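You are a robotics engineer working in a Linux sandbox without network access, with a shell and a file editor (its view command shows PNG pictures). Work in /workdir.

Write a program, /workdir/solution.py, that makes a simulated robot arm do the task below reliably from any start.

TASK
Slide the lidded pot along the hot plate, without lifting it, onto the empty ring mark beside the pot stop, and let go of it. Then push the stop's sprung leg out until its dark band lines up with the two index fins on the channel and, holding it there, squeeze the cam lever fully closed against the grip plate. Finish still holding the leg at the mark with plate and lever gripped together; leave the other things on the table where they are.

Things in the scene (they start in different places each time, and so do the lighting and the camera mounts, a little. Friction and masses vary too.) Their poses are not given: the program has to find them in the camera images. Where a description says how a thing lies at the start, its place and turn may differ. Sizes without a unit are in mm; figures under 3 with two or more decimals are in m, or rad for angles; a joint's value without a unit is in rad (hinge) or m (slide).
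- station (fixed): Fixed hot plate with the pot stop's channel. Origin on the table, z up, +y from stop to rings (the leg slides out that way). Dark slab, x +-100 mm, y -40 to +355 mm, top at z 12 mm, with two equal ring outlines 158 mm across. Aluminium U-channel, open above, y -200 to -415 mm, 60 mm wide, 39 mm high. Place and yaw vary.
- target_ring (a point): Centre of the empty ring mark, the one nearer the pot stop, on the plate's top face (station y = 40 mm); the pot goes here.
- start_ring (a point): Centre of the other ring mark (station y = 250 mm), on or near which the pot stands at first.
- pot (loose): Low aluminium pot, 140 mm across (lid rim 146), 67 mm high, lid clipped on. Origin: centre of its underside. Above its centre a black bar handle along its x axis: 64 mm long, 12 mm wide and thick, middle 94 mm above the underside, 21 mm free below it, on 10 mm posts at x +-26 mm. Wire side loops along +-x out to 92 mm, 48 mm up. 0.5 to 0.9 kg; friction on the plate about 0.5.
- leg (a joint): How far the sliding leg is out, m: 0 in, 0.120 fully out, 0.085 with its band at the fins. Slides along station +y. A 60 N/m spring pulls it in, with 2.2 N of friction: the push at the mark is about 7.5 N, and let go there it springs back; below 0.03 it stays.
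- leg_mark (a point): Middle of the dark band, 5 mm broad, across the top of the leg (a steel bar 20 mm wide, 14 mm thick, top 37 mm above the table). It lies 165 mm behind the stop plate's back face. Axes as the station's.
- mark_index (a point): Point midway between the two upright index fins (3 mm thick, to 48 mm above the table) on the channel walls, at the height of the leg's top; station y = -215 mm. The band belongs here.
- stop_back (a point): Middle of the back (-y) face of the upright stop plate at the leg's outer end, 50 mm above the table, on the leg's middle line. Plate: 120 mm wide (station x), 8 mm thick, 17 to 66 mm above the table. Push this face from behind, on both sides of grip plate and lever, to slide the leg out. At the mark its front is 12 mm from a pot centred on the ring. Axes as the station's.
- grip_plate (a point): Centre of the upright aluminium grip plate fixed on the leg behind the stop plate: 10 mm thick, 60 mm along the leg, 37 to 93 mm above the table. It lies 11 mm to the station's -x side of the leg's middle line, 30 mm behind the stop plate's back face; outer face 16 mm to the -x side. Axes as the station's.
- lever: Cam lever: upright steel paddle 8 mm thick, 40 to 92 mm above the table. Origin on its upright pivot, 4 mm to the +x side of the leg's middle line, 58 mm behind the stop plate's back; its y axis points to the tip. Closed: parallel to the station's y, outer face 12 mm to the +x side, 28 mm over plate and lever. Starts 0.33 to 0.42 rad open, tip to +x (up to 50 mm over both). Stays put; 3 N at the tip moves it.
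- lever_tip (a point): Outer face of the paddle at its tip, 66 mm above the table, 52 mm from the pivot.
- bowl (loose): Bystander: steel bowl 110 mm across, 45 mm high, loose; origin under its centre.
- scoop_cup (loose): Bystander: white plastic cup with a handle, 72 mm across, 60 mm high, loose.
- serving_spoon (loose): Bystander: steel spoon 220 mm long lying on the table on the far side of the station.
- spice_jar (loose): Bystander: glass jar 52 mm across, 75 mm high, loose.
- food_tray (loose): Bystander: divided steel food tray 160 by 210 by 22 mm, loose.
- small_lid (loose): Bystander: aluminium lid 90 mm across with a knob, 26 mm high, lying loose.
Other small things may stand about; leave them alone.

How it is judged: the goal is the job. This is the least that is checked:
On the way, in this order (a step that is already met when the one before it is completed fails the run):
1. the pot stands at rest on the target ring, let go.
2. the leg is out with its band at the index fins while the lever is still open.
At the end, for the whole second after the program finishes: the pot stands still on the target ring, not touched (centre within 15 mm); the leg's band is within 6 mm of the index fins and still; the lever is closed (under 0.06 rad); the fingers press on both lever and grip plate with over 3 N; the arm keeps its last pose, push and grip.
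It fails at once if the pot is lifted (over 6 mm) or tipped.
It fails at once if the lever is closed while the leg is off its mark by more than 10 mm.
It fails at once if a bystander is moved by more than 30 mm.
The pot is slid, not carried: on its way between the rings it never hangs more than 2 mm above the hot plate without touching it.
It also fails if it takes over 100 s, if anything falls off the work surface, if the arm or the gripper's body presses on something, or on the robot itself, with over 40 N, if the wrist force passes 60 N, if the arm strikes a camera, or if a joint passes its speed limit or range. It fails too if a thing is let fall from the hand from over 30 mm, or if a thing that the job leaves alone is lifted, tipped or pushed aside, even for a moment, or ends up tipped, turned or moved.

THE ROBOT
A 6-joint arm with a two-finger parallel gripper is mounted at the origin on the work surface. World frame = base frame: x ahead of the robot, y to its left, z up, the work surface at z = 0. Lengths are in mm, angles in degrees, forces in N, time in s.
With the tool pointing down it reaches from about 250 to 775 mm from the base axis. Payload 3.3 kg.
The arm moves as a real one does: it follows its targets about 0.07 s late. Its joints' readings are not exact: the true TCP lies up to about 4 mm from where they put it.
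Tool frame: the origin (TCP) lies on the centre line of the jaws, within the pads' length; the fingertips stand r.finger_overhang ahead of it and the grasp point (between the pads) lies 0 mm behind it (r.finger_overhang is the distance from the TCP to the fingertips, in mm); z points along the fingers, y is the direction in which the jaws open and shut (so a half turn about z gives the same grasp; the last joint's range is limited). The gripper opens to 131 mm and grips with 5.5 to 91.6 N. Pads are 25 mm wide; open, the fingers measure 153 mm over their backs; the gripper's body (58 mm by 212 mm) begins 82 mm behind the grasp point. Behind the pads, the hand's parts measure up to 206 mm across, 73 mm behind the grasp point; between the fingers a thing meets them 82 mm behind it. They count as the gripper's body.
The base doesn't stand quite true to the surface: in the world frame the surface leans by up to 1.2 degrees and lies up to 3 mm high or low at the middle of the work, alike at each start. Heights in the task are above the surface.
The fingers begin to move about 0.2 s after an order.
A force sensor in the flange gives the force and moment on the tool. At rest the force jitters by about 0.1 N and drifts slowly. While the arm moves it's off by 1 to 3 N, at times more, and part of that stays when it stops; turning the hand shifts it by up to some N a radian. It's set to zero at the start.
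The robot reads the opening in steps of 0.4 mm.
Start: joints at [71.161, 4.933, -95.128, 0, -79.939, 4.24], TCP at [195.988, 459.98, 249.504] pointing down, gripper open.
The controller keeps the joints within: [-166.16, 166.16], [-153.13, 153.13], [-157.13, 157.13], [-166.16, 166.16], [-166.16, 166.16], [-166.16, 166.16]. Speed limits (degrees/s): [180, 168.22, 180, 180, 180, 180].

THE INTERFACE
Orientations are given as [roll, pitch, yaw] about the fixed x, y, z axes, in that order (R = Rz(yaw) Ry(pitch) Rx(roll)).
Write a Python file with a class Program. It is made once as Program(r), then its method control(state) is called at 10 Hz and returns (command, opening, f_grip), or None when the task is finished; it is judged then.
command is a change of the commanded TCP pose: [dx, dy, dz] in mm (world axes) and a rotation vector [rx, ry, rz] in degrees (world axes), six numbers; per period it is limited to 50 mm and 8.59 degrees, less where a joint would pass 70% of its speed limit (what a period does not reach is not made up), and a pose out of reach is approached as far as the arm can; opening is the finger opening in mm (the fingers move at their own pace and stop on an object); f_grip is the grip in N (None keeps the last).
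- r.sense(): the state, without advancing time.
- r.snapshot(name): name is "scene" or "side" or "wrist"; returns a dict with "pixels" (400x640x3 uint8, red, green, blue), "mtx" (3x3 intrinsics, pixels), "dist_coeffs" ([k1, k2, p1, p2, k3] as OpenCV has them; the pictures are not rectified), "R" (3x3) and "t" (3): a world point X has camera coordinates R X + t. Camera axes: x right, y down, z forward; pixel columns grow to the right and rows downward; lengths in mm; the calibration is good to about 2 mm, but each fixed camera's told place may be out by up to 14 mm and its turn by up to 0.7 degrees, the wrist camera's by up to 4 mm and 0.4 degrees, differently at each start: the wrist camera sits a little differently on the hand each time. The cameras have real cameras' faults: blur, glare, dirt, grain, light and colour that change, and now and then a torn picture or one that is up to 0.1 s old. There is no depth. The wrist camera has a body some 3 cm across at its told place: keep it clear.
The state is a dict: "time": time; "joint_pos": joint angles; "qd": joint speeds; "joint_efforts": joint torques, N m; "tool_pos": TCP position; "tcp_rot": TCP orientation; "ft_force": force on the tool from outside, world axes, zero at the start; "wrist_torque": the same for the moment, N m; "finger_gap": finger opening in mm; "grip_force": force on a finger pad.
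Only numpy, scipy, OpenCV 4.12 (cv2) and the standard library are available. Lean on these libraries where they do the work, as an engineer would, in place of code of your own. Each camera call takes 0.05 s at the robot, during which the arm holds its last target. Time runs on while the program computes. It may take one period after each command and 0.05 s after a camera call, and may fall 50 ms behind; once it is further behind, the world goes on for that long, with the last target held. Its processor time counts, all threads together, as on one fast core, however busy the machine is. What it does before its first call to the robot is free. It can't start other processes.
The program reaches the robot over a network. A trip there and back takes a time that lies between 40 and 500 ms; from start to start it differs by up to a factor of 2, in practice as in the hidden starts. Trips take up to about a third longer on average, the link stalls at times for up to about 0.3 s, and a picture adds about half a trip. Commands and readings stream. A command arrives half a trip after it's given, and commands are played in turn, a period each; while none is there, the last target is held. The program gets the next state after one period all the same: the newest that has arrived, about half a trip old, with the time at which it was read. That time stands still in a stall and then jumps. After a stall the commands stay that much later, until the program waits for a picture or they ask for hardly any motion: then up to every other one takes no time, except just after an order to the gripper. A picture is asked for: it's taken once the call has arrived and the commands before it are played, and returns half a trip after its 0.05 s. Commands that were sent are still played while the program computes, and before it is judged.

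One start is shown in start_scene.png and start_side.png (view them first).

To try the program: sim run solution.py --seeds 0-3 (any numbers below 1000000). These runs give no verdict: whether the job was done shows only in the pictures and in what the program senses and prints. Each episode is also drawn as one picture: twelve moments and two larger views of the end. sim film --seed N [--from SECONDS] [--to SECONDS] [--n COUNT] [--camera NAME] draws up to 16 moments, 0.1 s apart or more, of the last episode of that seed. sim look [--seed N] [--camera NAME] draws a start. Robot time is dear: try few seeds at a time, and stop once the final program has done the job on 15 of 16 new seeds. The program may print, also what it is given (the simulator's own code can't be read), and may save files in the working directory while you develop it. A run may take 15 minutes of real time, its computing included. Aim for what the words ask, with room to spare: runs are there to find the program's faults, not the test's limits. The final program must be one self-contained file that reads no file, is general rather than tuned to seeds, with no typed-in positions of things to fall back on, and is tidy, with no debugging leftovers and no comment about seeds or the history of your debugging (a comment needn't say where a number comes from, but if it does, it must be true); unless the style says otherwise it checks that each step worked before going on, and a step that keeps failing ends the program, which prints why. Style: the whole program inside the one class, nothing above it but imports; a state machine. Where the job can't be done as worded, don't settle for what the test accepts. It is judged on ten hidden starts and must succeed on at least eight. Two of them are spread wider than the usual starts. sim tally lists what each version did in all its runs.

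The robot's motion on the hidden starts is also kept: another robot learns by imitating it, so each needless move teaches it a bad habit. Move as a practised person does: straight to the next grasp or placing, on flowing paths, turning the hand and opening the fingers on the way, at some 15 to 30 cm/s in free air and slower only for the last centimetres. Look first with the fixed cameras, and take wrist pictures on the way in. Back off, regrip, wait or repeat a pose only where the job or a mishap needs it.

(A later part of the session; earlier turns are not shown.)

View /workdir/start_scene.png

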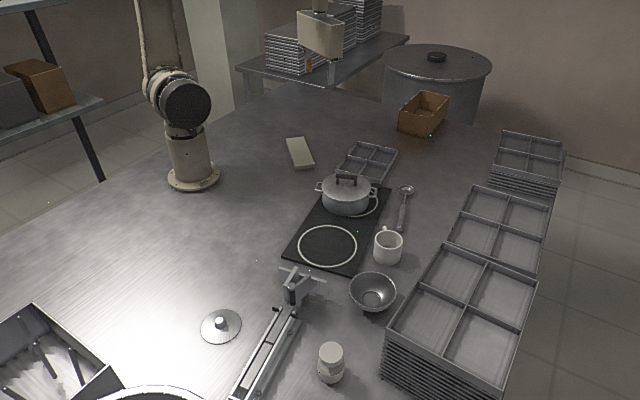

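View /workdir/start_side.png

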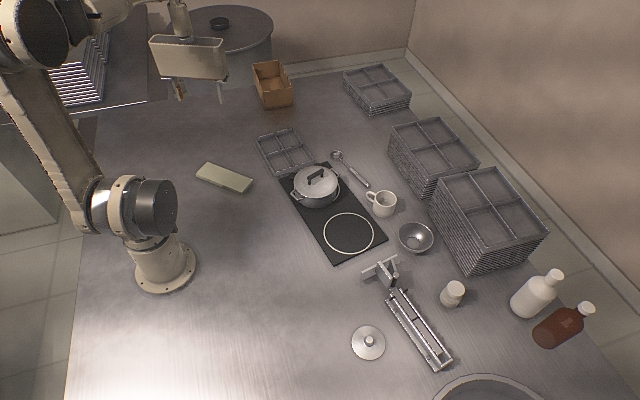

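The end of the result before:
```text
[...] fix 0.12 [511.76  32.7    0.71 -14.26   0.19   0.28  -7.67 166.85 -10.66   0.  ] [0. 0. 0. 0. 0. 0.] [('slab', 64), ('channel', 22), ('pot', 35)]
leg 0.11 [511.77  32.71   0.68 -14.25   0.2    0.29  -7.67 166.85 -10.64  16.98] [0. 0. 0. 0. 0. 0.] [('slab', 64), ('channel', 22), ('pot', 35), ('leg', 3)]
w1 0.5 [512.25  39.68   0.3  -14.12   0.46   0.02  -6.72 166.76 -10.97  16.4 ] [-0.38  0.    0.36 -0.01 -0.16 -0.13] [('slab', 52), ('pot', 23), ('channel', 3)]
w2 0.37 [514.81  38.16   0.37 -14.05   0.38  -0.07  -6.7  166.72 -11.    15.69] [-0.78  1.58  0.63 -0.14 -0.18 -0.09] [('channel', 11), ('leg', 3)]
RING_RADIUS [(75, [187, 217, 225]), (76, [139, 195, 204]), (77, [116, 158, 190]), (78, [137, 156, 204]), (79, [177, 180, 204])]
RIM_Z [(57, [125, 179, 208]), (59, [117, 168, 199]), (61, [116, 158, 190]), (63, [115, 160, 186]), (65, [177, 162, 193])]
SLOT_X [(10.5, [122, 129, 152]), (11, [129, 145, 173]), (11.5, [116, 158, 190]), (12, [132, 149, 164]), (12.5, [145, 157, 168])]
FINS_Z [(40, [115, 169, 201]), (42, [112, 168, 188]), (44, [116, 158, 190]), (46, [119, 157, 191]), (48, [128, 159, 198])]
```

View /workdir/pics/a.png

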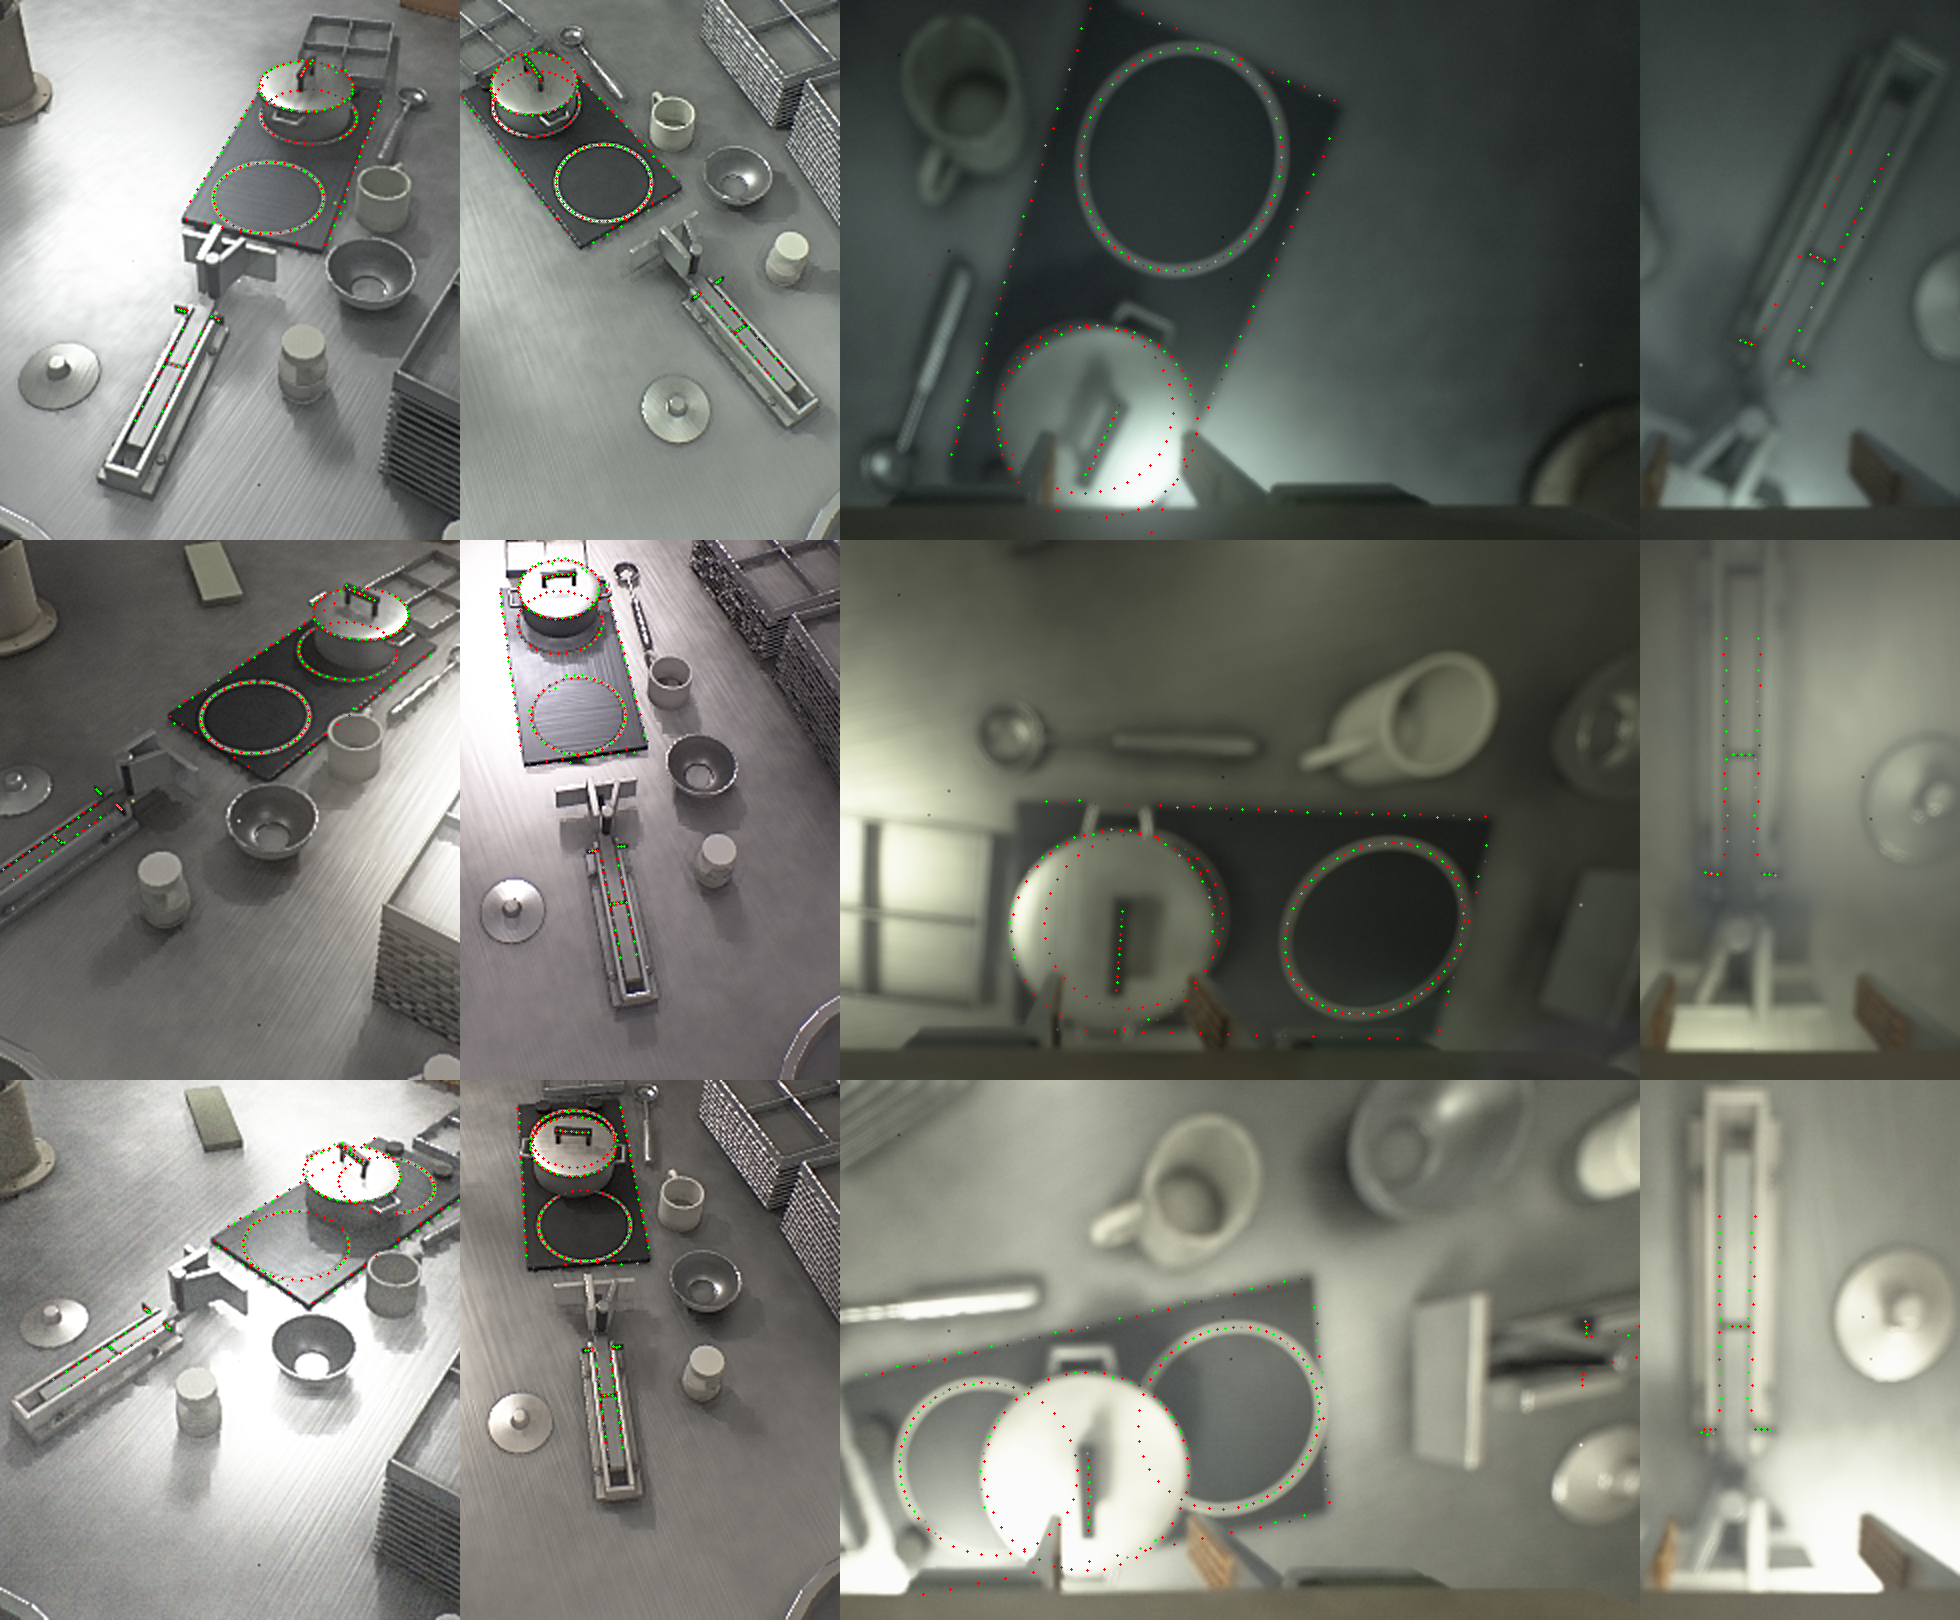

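```bash
cd /workdir; python3 - <<'E'
s=open('vis.txt').read()
a=s.index('    def residuals(');b=s.index('    def fitting_points')
s=s[:a]+'''    def residuals(self, x):
        """Weighted edge errors of all views."""
        return np.concatenate([self.edge_errors(view, part, x) * edges[:, 7]
                               for view in (self.corrected(v, x) for v in self.views)
                               for part, edges in view["edges"].items()])

    def fit(self, views, parts, reaches):
        """Refine the estimate by the parts' edges in the views, searching ever closer.

        Each round is linearised once and reweighted against outliers, which keeps it short.
        """
        for reach in reaches:
            for view, part in product(views, parts):
                view["edges"][part] = self.match_edges(view, part, reach)
            errors = self.residuals(self.x)
            if len(errors) < 2:
                return
            jacobian = approx_fprime(self.x, self.residuals, 1e-3)
            weight = np.ones(len(errors))
            for _ in range(8):
                weighted = jacobian.T * weight
                step = np.linalg.solve(weighted @ jacobian + np.diag(self.SPREAD ** -2 + 1e-4),
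                                       -weighted @ errors - self.x / self.SPREAD ** 2)
                weight = 1 / (1 + (errors + jacobian @ step) ** 2)
            self.x += step

'''+s[b:]
s=s.replace('''        grey = cv2.cvtColor(view["pixels"], cv2.COLOR_RGB2GRAY)
        if name == "wrist":
            grey = cv2.medianBlur(grey, 3)
        grey = grey.astype(np.float32) + 15
''','''        grey = cv2.cvtColor(view["pixels"], cv2.COLOR_RGB2GRAY).astype(np.float32) + 15
''').replace('(1.5 if view','(2.0 if view').replace('strength > 0.02','strength > 0.012').replace('strength / 0.08','strength / 0.06')
open('vis.txt','w').write(s)
s=open('head.txt').read().replace('least_squares','approx_fprime').replace('SLOT_X = 11.5','SLOT_X = 11.0').replace('RIM_Z = 61','RIM_Z = 62')
s=s[:s.index('    SPREAD')]+'''    SPREAD = np.array([np.inf, np.inf, 3, np.inf, 0.8, 0.8] + [np.inf] * 4
                      + ([8] * 3 + [0.4] * 3) * 2 + [2] * 3 + [0.25] * 3 + [1.2] * 9)
'''
open('head.txt','w').write(s)
E
OMP_NUM_THREADS=1 python3 off.py
cat > sm.txt <<'E'

    # Motion.
    PERIOD = 0.1
    TRAVEL_SPEED = 280.0
    SLIDE_SPEED = 110.0
    TURN_SPEED = 75.0
    POT_OPENING = 60.0
    STOP_OPENING = 92.0
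    POT_GRIP = 12.0
    LEVER_GRIP = 16.0
    LOOPS_CLEAR = 30.0          # with the handle this near station x, the loops miss the stop
    PUSH_Z = 56.0
    TRIES = 3

    def __init__(self, r):
        cv2.setNumThreads(1)
        self.r = r
        self.model = self.build_model()
        self.x = np.zeros(len(self.SPREAD))
        self.views = []
        self.pot_known = False
        self.now = None
        self.pose = None
        self.path = []
        self.opening = 131.0
        self.grip = self.POT_GRIP
        self.rest_force = np.zeros(3)
        self.forces = deque(maxlen=3)
        self.failures = Counter()
        self.state = self.survey
        self.ticks = 0

    def control(self, state):
        self.now = state
        self.forces.append(np.asarray(state["ft_force"], float))
        if self.pose is None:
            self.pose = self.measured_pose()
        while (following := self.state()) is not None:
            self.state, self.ticks = following, 0
        if self.state == self.finished:
            return None
        self.ticks += 1
        step = self.path.pop(0) - self.pose if self.path else np.zeros(4)
        self.pose = self.pose + step
        return [*step[:3], 0.0, 0.0, step[3]], self.opening, self.grip

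    # ------------------------------------------------------------------ states

    def survey(self):
        """Find station, pot and leg with the fixed cameras."""
        self.x[:] = 0
        self.pot_known = False
        self.views = [self.take_view(name) for name in ("scene", "side")]
        if not self.find_station():
            return self.retry(self.survey, "the hot plate is not to be seen")
        self.fit(self.views, ["slab"], (45, 6))
        self.pot_known = self.find_pot()
        if not self.pot_known:
            return self.retry(self.survey, "the pot is not to be seen")
        self.fit(self.views, ["slab", "channel", "pot"], (4,))
        self.x[self.LEG] = 15
        self.fit(self.views, ["leg"], (20,))
        return self.approach_pot

    def approach_pot(self):
        """Travel to above the handle, turning the hand and setting the fingers on the way."""
        if self.ticks == 0:
            self.opening = self.POT_OPENING
            above = self.grasp_pose() + [0, 0, 55, 0]
            via = 0.25 * self.pose + 0.75 * above
            via[2] = max(self.pose[2], above[2])
            self.plan([via, above], self.TRAVEL_SPEED)
        return self.sight_pot if not self.path else None

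    def sight_pot(self):
        view = self.add_wrist_view()
        self.fit([view], ["slab"], (25,))
        self.fit([view], ["slab", "pot"], (6, 2))
        if len(self.fitting_points(view, "slab")) < 15 or len(self.fitting_points(view, "pot")) < 9:
            return self.retry(self.sight_pot, "the wrist camera does not find the pot")
        return self.reach_handle

    def reach_handle(self):
        if self.ticks == 0:
            grasp = self.grasp_pose()
            self.plan([grasp + [0, 0, 25, 0], grasp], 150, rest=0)
            self.opening = 36
        return self.grip_handle if not self.path else None

    def grip_handle(self):
        self.opening = 0
        if self.now["finger_gap"] > 16:
            self.rest_force = self.forces[-1]
        if self.ticks > 15:
            return self.slide_pot

    def slide_pot(self):
        if self.ticks == 0:
            turn = self.clearing_turn(self.pose[3])
            end = self.to_world([0, self.TARGET_Y, self.PLATE_Z + self.HANDLE_Z])
            self.plan([np.r_[end, self.pose[3] + turn]], self.SLIDE_SPEED, rest=5)
        press = self.forces[-1][2] - self.rest_force[2]
        rise = np.clip(0.02 * (press - 3), -0.25, 0.2)
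        self.path = [pose + [0, 0, rise, 0] for pose in self.path]
        return self.release_pot if not self.path else None

    def release_pot(self):
        self.opening = self.STOP_OPENING
        if self.ticks > 4:
            return self.check_pot

    def check_pot(self):
        self.forget("pot")
        self.x[self.POT] = 0, self.TARGET_Y, self.pose[3] - self.station_yaw()
        view = self.add_wrist_view()
        self.fit([view], ["slab", "pot"], (10, 2))
        return self.approach_stop

    def approach_stop(self):
        if self.ticks == 0:
            above = self.push_pose(self.x[self.LEG] - 11, 70)
            self.plan([self.pose + [0, 0, 55, 0], above + [0, 0, 35, 0], above], self.TRAVEL_SPEED)
        return self.sight_stop if not self.path else None

    def sight_stop(self):
        view = self.add_wrist_view()
        self.fit([view], ["channel", "leg"], (8, 2))
        self.rest_force = np.asarray(self.now["ft_force"], float)
        return self.push_leg

    def push_leg(self):
        if self.ticks == 0:
            behind = self.x[self.LEG] - 11
            self.plan([self.push_pose(behind, 40), self.push_pose(behind)], 150, rest=3)
            first = self.path
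            keep, self.pose = self.pose, first[-1]
            self.plan([self.push_pose(self.LEG_AT_MARK)], 60)
            self.pose, self.path = keep, first + self.path
        return self.check_mark if not self.path else None

    def check_mark(self):
        self.forget("leg")
        self.x[self.LEG] = self.LEG_AT_MARK
        view = self.add_wrist_view()
        self.fit([view], ["channel", "leg"], (8, 2))
        return self.squeeze if abs(self.x[self.LEG] - self.LEG_AT_MARK) < 6 else self.finished

    def squeeze(self):
        self.opening, self.grip = 0, self.LEVER_GRIP
        if self.ticks > 30:
            return self.finished

    def finished(self):
        return None

    def retry(self, state, reason):
        """The state to try after a failed check, or the end once it has failed too often."""
        self.failures[reason] += 1
        return state if self.failures[reason] < self.TRIES else self.give_up(reason)

    def give_up(self, reason):
        print(f"Stopped: {reason}.")
        return self.finished

    # ------------------------------------------------------------------ poses and paths

    def measured_pose(self):
        return np.r_[self.now["tool_pos"], self.now["tcp_rot"][2]]

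    def clearing_turn(self, yaw):
        """The least turn of a pot held at this yaw that takes its loops out of the stop's way."""
        skew = (yaw - self.station_yaw() + 90) % 180 - 90
        return np.clip(skew, -self.LOOPS_CLEAR, self.LOOPS_CLEAR) - skew

    @staticmethod
    def bearing(place):
        return np.degrees(np.arctan2(place[1], place[0]))

    def grasp_pose(self):
        """The grasp on the handle that needs the least turning from here on to the stop."""
        place = self.to_world([0, 0, self.HANDLE_Z], "pot")
        last = self.push_pose(0)[3]

        def cost(yaw):
            placed = yaw + self.clearing_turn(yaw)
            wound_up = max(abs(yaw - self.bearing(place)), abs(placed - self.bearing(place))) > 155
            return wound_up, abs(yaw - self.pose[3]) + 1.1 * abs(last - placed)

        handle = self.station_yaw() + self.x[self.POT][2]
        return np.r_[place, min(handle + 180 * np.arange(-2, 3), key=cost)]

    def push_pose(self, leg, above=0.0):
        """Fingers against the stop's back with the leg this far out, camera over the channel."""
        place = self.to_world([self.CLAMP_X, self.STOP_BACK_Y + leg - self.PAD_HALF_WIDTH,
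                               self.PUSH_Z + above])
        bearing = self.bearing(place)
        return np.r_[place, bearing + (self.station_yaw() - 90 - bearing + 180) % 360 - 180]

    def plan(self, poses, speed, rest=2):
        """A smooth path to the last pose, drawn towards the others, and some periods of rest."""
        points = np.array([self.pose, *poses])
        order = len(poses)
        curve = BSpline([0] * (order + 1) + [1] * (order + 1), points, order)(np.linspace(0, 1, 100))
        steps = np.diff(curve, axis=0)
        times = np.maximum(np.linalg.norm(steps[:, :3], axis=1) / speed,
                           abs(steps[:, 3]) / self.TURN_SPEED)
        times = np.r_[0, np.cumsum(times + 1e-9)]
        pace = np.convolve(np.ones(int(np.ceil(times[-1] / self.PERIOD))), np.hanning(9)[1:-1])
        progress = np.cumsum(pace) / pace.sum() * times[-1]
        path = np.array([np.interp(progress, times, axis) for axis in curve.T]).T
        self.path = list(path) + [path[-1]] * rest
E
cat > dev.txt <<'E'

import pickle
np.set_printoptions(precision=2,suppress=True,linewidth=200)
Base=Program
class Program(Base):
    def __init__(s,r):
        super().__init__(r); s.L=[]; s.V=[]; s.last=None; s.X=[]
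    def take_view(s,n):
        v=super().take_view(n); s.V.append(v); s.X.append(s.x.copy()); v['state']=s.state.__name__; return v
    def retry(s,st,why):
        print('RETRY',why); return super().retry(st,why)
    def control(s,st):
        n=len(s.V)
        out=super().control(st)
        nm=s.state.__name__
        s.L.append((nm,st,s.pose.copy(),s.rest_force.copy(),s.x[3]))
        if len(s.V)>n:
            v=s.V[-1];print('%.1f'%st['time'],v['state'],s.x[:10],s.x[22:25],[(q,len(s.fitting_points(v,q))) for q in v['edges']])
        if out is None:
            print('END %.1f'%st['time'],'gap',st['finger_gap'],'grip',st['grip_force'],'F',(st['ft_force']-s.rest_force)@s.rotation([0,0,s.x[3]]))
            for q in('wrist','scene','side'): s.take_view(q)
            k=int(s.V[0]['pixels'].sum()%100000);print('id',k)
            pickle.dump(dict(L=s.L,V=[{a:b for a,b in v.items() if a not in('grey','log')} for v in s.V],x=s.x,X=s.X),open('data/r%d.pkl'%k,'wb'))
        return out
E
cat > mk.sh <<'E'
cat head.txt sm.txt vis.txt > solution.py; cat solution.py dev.txt > dev.py
E
cat > lg.py <<'E'
import pickle,sys,numpy as np
np.set_printoptions(precision=1,suppress=True,linewidth=200,floatmode='fixed')
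d=pickle.load(open('data/r%s.pkl'%sys.argv[1],'rb'));x=d['x']
a=np.radians(x[3]);R=np.array([[np.cos(a),-np.sin(a),0],[np.sin(a),np.cos(a),0],[0,0,1]])
for nm,st,p,f,_ in d['L']:
    if len(sys.argv)>2 and not any(k in nm for k in sys.argv[2:]):continue
    print(nm[:9],'%.2f'%st['time'],(p[:3]-x[:3])@R,(st['tool_pos']-x[:3])@R,'%.0f'%st['tcp_rot'][2],'F',(st['ft_force']-f)@R,'%.1f %.1f'%(st['finger_gap'],st['grip_force']))
E
sh mk.sh; sim run dev.py --seeds 1; python3 lg.py 34285
```

```text
True 0.17 [534.   -39.97   0.    13.     0.     0.     0.     0.     0.     0.  ] [0. 0. 0. 0. 0. 0.] []
True 0.12 [531.68 -39.35  -0.16  12.78  -0.46  -0.36  -4.16 240.69 -90.     0.  ] [0. 0. 0. 0. 0. 0.] [('slab', 86)]
fix 0.05 [531.28 -39.63  -0.36  12.87  -0.12  -0.29  -3.49 239.76 -95.85   0.  ] [0. 0. 0. 0. 0. 0.] [('slab', 57), ('channel', 22), ('pot', 37)]
leg 0.04 [531.22 -39.81  -0.32  12.87  -0.12  -0.28  -3.51 239.61 -95.14  16.42] [0. 0. 0. 0. 0. 0.] [('slab', 57), ('channel', 22), ('pot', 37), ('leg', 3)]
w1 0.2 [531.06 -27.04   1.07  12.69   0.14  -0.54  -4.15 241.16 -94.19  16.  ] [-0.21  1.11 -0.45  0.05 -0.2   0.11] [('slab', 57), ('pot', 20), ('channel', 0)]
w2 0.13 [532.06 -29.45   0.92  12.68   0.1   -0.57  -4.09 241.3  -94.21  15.25] [ 0.33  1.06 -0.49 -0.04 -0.18  0.06] [('channel', 14), ('leg', 3)]
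True 0.19 [483.68 -25.13   0.   -12.     0.     0.     0.     0.     0.     0.  ] [0. 0. 0. 0. 0. 0.] []
True 0.12 [488.25 -26.06   0.87 -11.77   0.24  -0.37   6.12 269.66   0.     0.  ] [0. 0. 0. 0. 0. 0.] [('slab', 70)]
fix 0.05 [490.44 -23.76   0.22 -11.63  -0.08  -0.63   5.32 271.94  -0.69   0.  ] [0. 0. 0. 0. 0. 0.] [('slab', 61), ('channel', 22), ('pot', 35)]
leg 0.04 [490.56 -23.78   0.23 -11.63  -0.09  -0.63   5.32 271.95  -0.69   8.55] [0. 0. 0. 0. 0. 0.] [('slab', 61), ('channel', 22), ('pot', 35), ('leg', 3)]
w1 0.19 [485.72 -26.73   0.48 -11.73  -0.07  -0.43   5.41 272.5   -0.67   8.44] [ 0.45  0.35 -0.17 -0.08 -0.01  0.15] [('slab', 48), ('pot', 14), ('channel', 0)]
w2 0.15 [488.06 -28.73   0.77 -11.64  -0.16  -0.46   5.43 272.58  -0.71   7.59] [-0.59  1.62 -0.15 -0.17 -0.14  0.19] [('channel', 14), ('leg', 3)]
True 0.17 [506.32  29.19   0.   -14.     0.     0.     0.     0.     0.     0.  ] [0. 0. 0. 0. 0. 0.] []
True 0.11 [514.61  30.74   0.87 -14.01   0.34   0.43  -6.35 168.03 -12.     0.  ] [0. 0. 0. 0. 0. 0.] [('slab', 83)]
fix 0.05 [511.64  32.53   0.71 -14.3    0.22   0.34  -7.4  166.29  -9.51   0.  ] [0. 0. 0. 0. 0. 0.] [('slab', 63), ('channel', 22), ('pot', 36)]
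leg 0.05 [511.48  32.5    0.71 -14.31   0.23   0.35  -7.38 166.31 -10.32  16.48] [0. 0. 0. 0. 0. 0.] [('slab', 63), ('channel', 22), ('pot', 36), ('leg', 3)]
w1 0.21 [512.15  39.65   0.37 -14.11   0.53   0.08  -6.87 166.83 -11.55  16.36] [-0.44 -0.08  0.26 -0.02 -0.14 -0.25] [('slab', 52), ('pot', 22), ('channel', 4)]
w2 0.14 [515.01  37.79   0.24 -14.01   0.48  -0.    -6.9  166.8  -11.58  15.83] [-1.1   1.64  0.69 -0.18 -0.15 -0.19] [('channel', 16), ('leg', 3)]
RING_RADIUS [(75, [575, 561, 511]), (76, [456, 492, 411]), (77, [365, 336, 380]), (78, [357, 397, 412]), (79, [345, 327, 418])]
RIM_Z [(57, [388, 360, 433]), (59, [372, 329, 425]), (61, [375, 331, 396]), (63, [381, 318, 392]), (65, [399, 345, 388])]
SLOT_X [(10.5, [250, 273, 331]), (11, [365, 336, 380]), (11.5, [525, 457, 502]), (12, [207, 295, 393]), (12.5, [254, 327, 434])]
FINS_Z [(40, [378, 326, 443]), (42, [366, 326, 417]), (44, [365, 336, 380]), (46, [390, 314, 375]), (48, [426, 313, 387])]
seed 1: stopped at 0.00 s: the program stopped with an error, or used up its computing time (0.0 s)
  peaks (forces smoothed over 0.04 s; joint_speed as a share of its limit): {'wrist_N': 0.0, 'joint_speed': 0.0}
  printed:
    Traceback (most recent call last):
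      File "/workdir/dev.py", line 571, in __init__
        super().__init__(r); s.L=[]; s.V=[]; s.last=None; s.X=[]
        ~~~~~~~~~~~~~~~~^^^
      File "/workdir/dev.py", line 76, in __init__
        self.forces = deque(maxlen=3)
                      ^^^^^
    NameError: name 'deque' is not defined
1 run
Traceback (most recent call last):
  File "/workdir/lg.py", line 3, in <module>
    d=pickle.load(open('data/r%s.pkl'%sys.argv[1],'rb'));x=d['x']
                  ~~~~^^^^^^^^^^^^^^^^^^^^^^^^^^^^^^^^^
FileNotFoundError: [Errno 2] No such file or directory: 'data/r34285.pkl'
```

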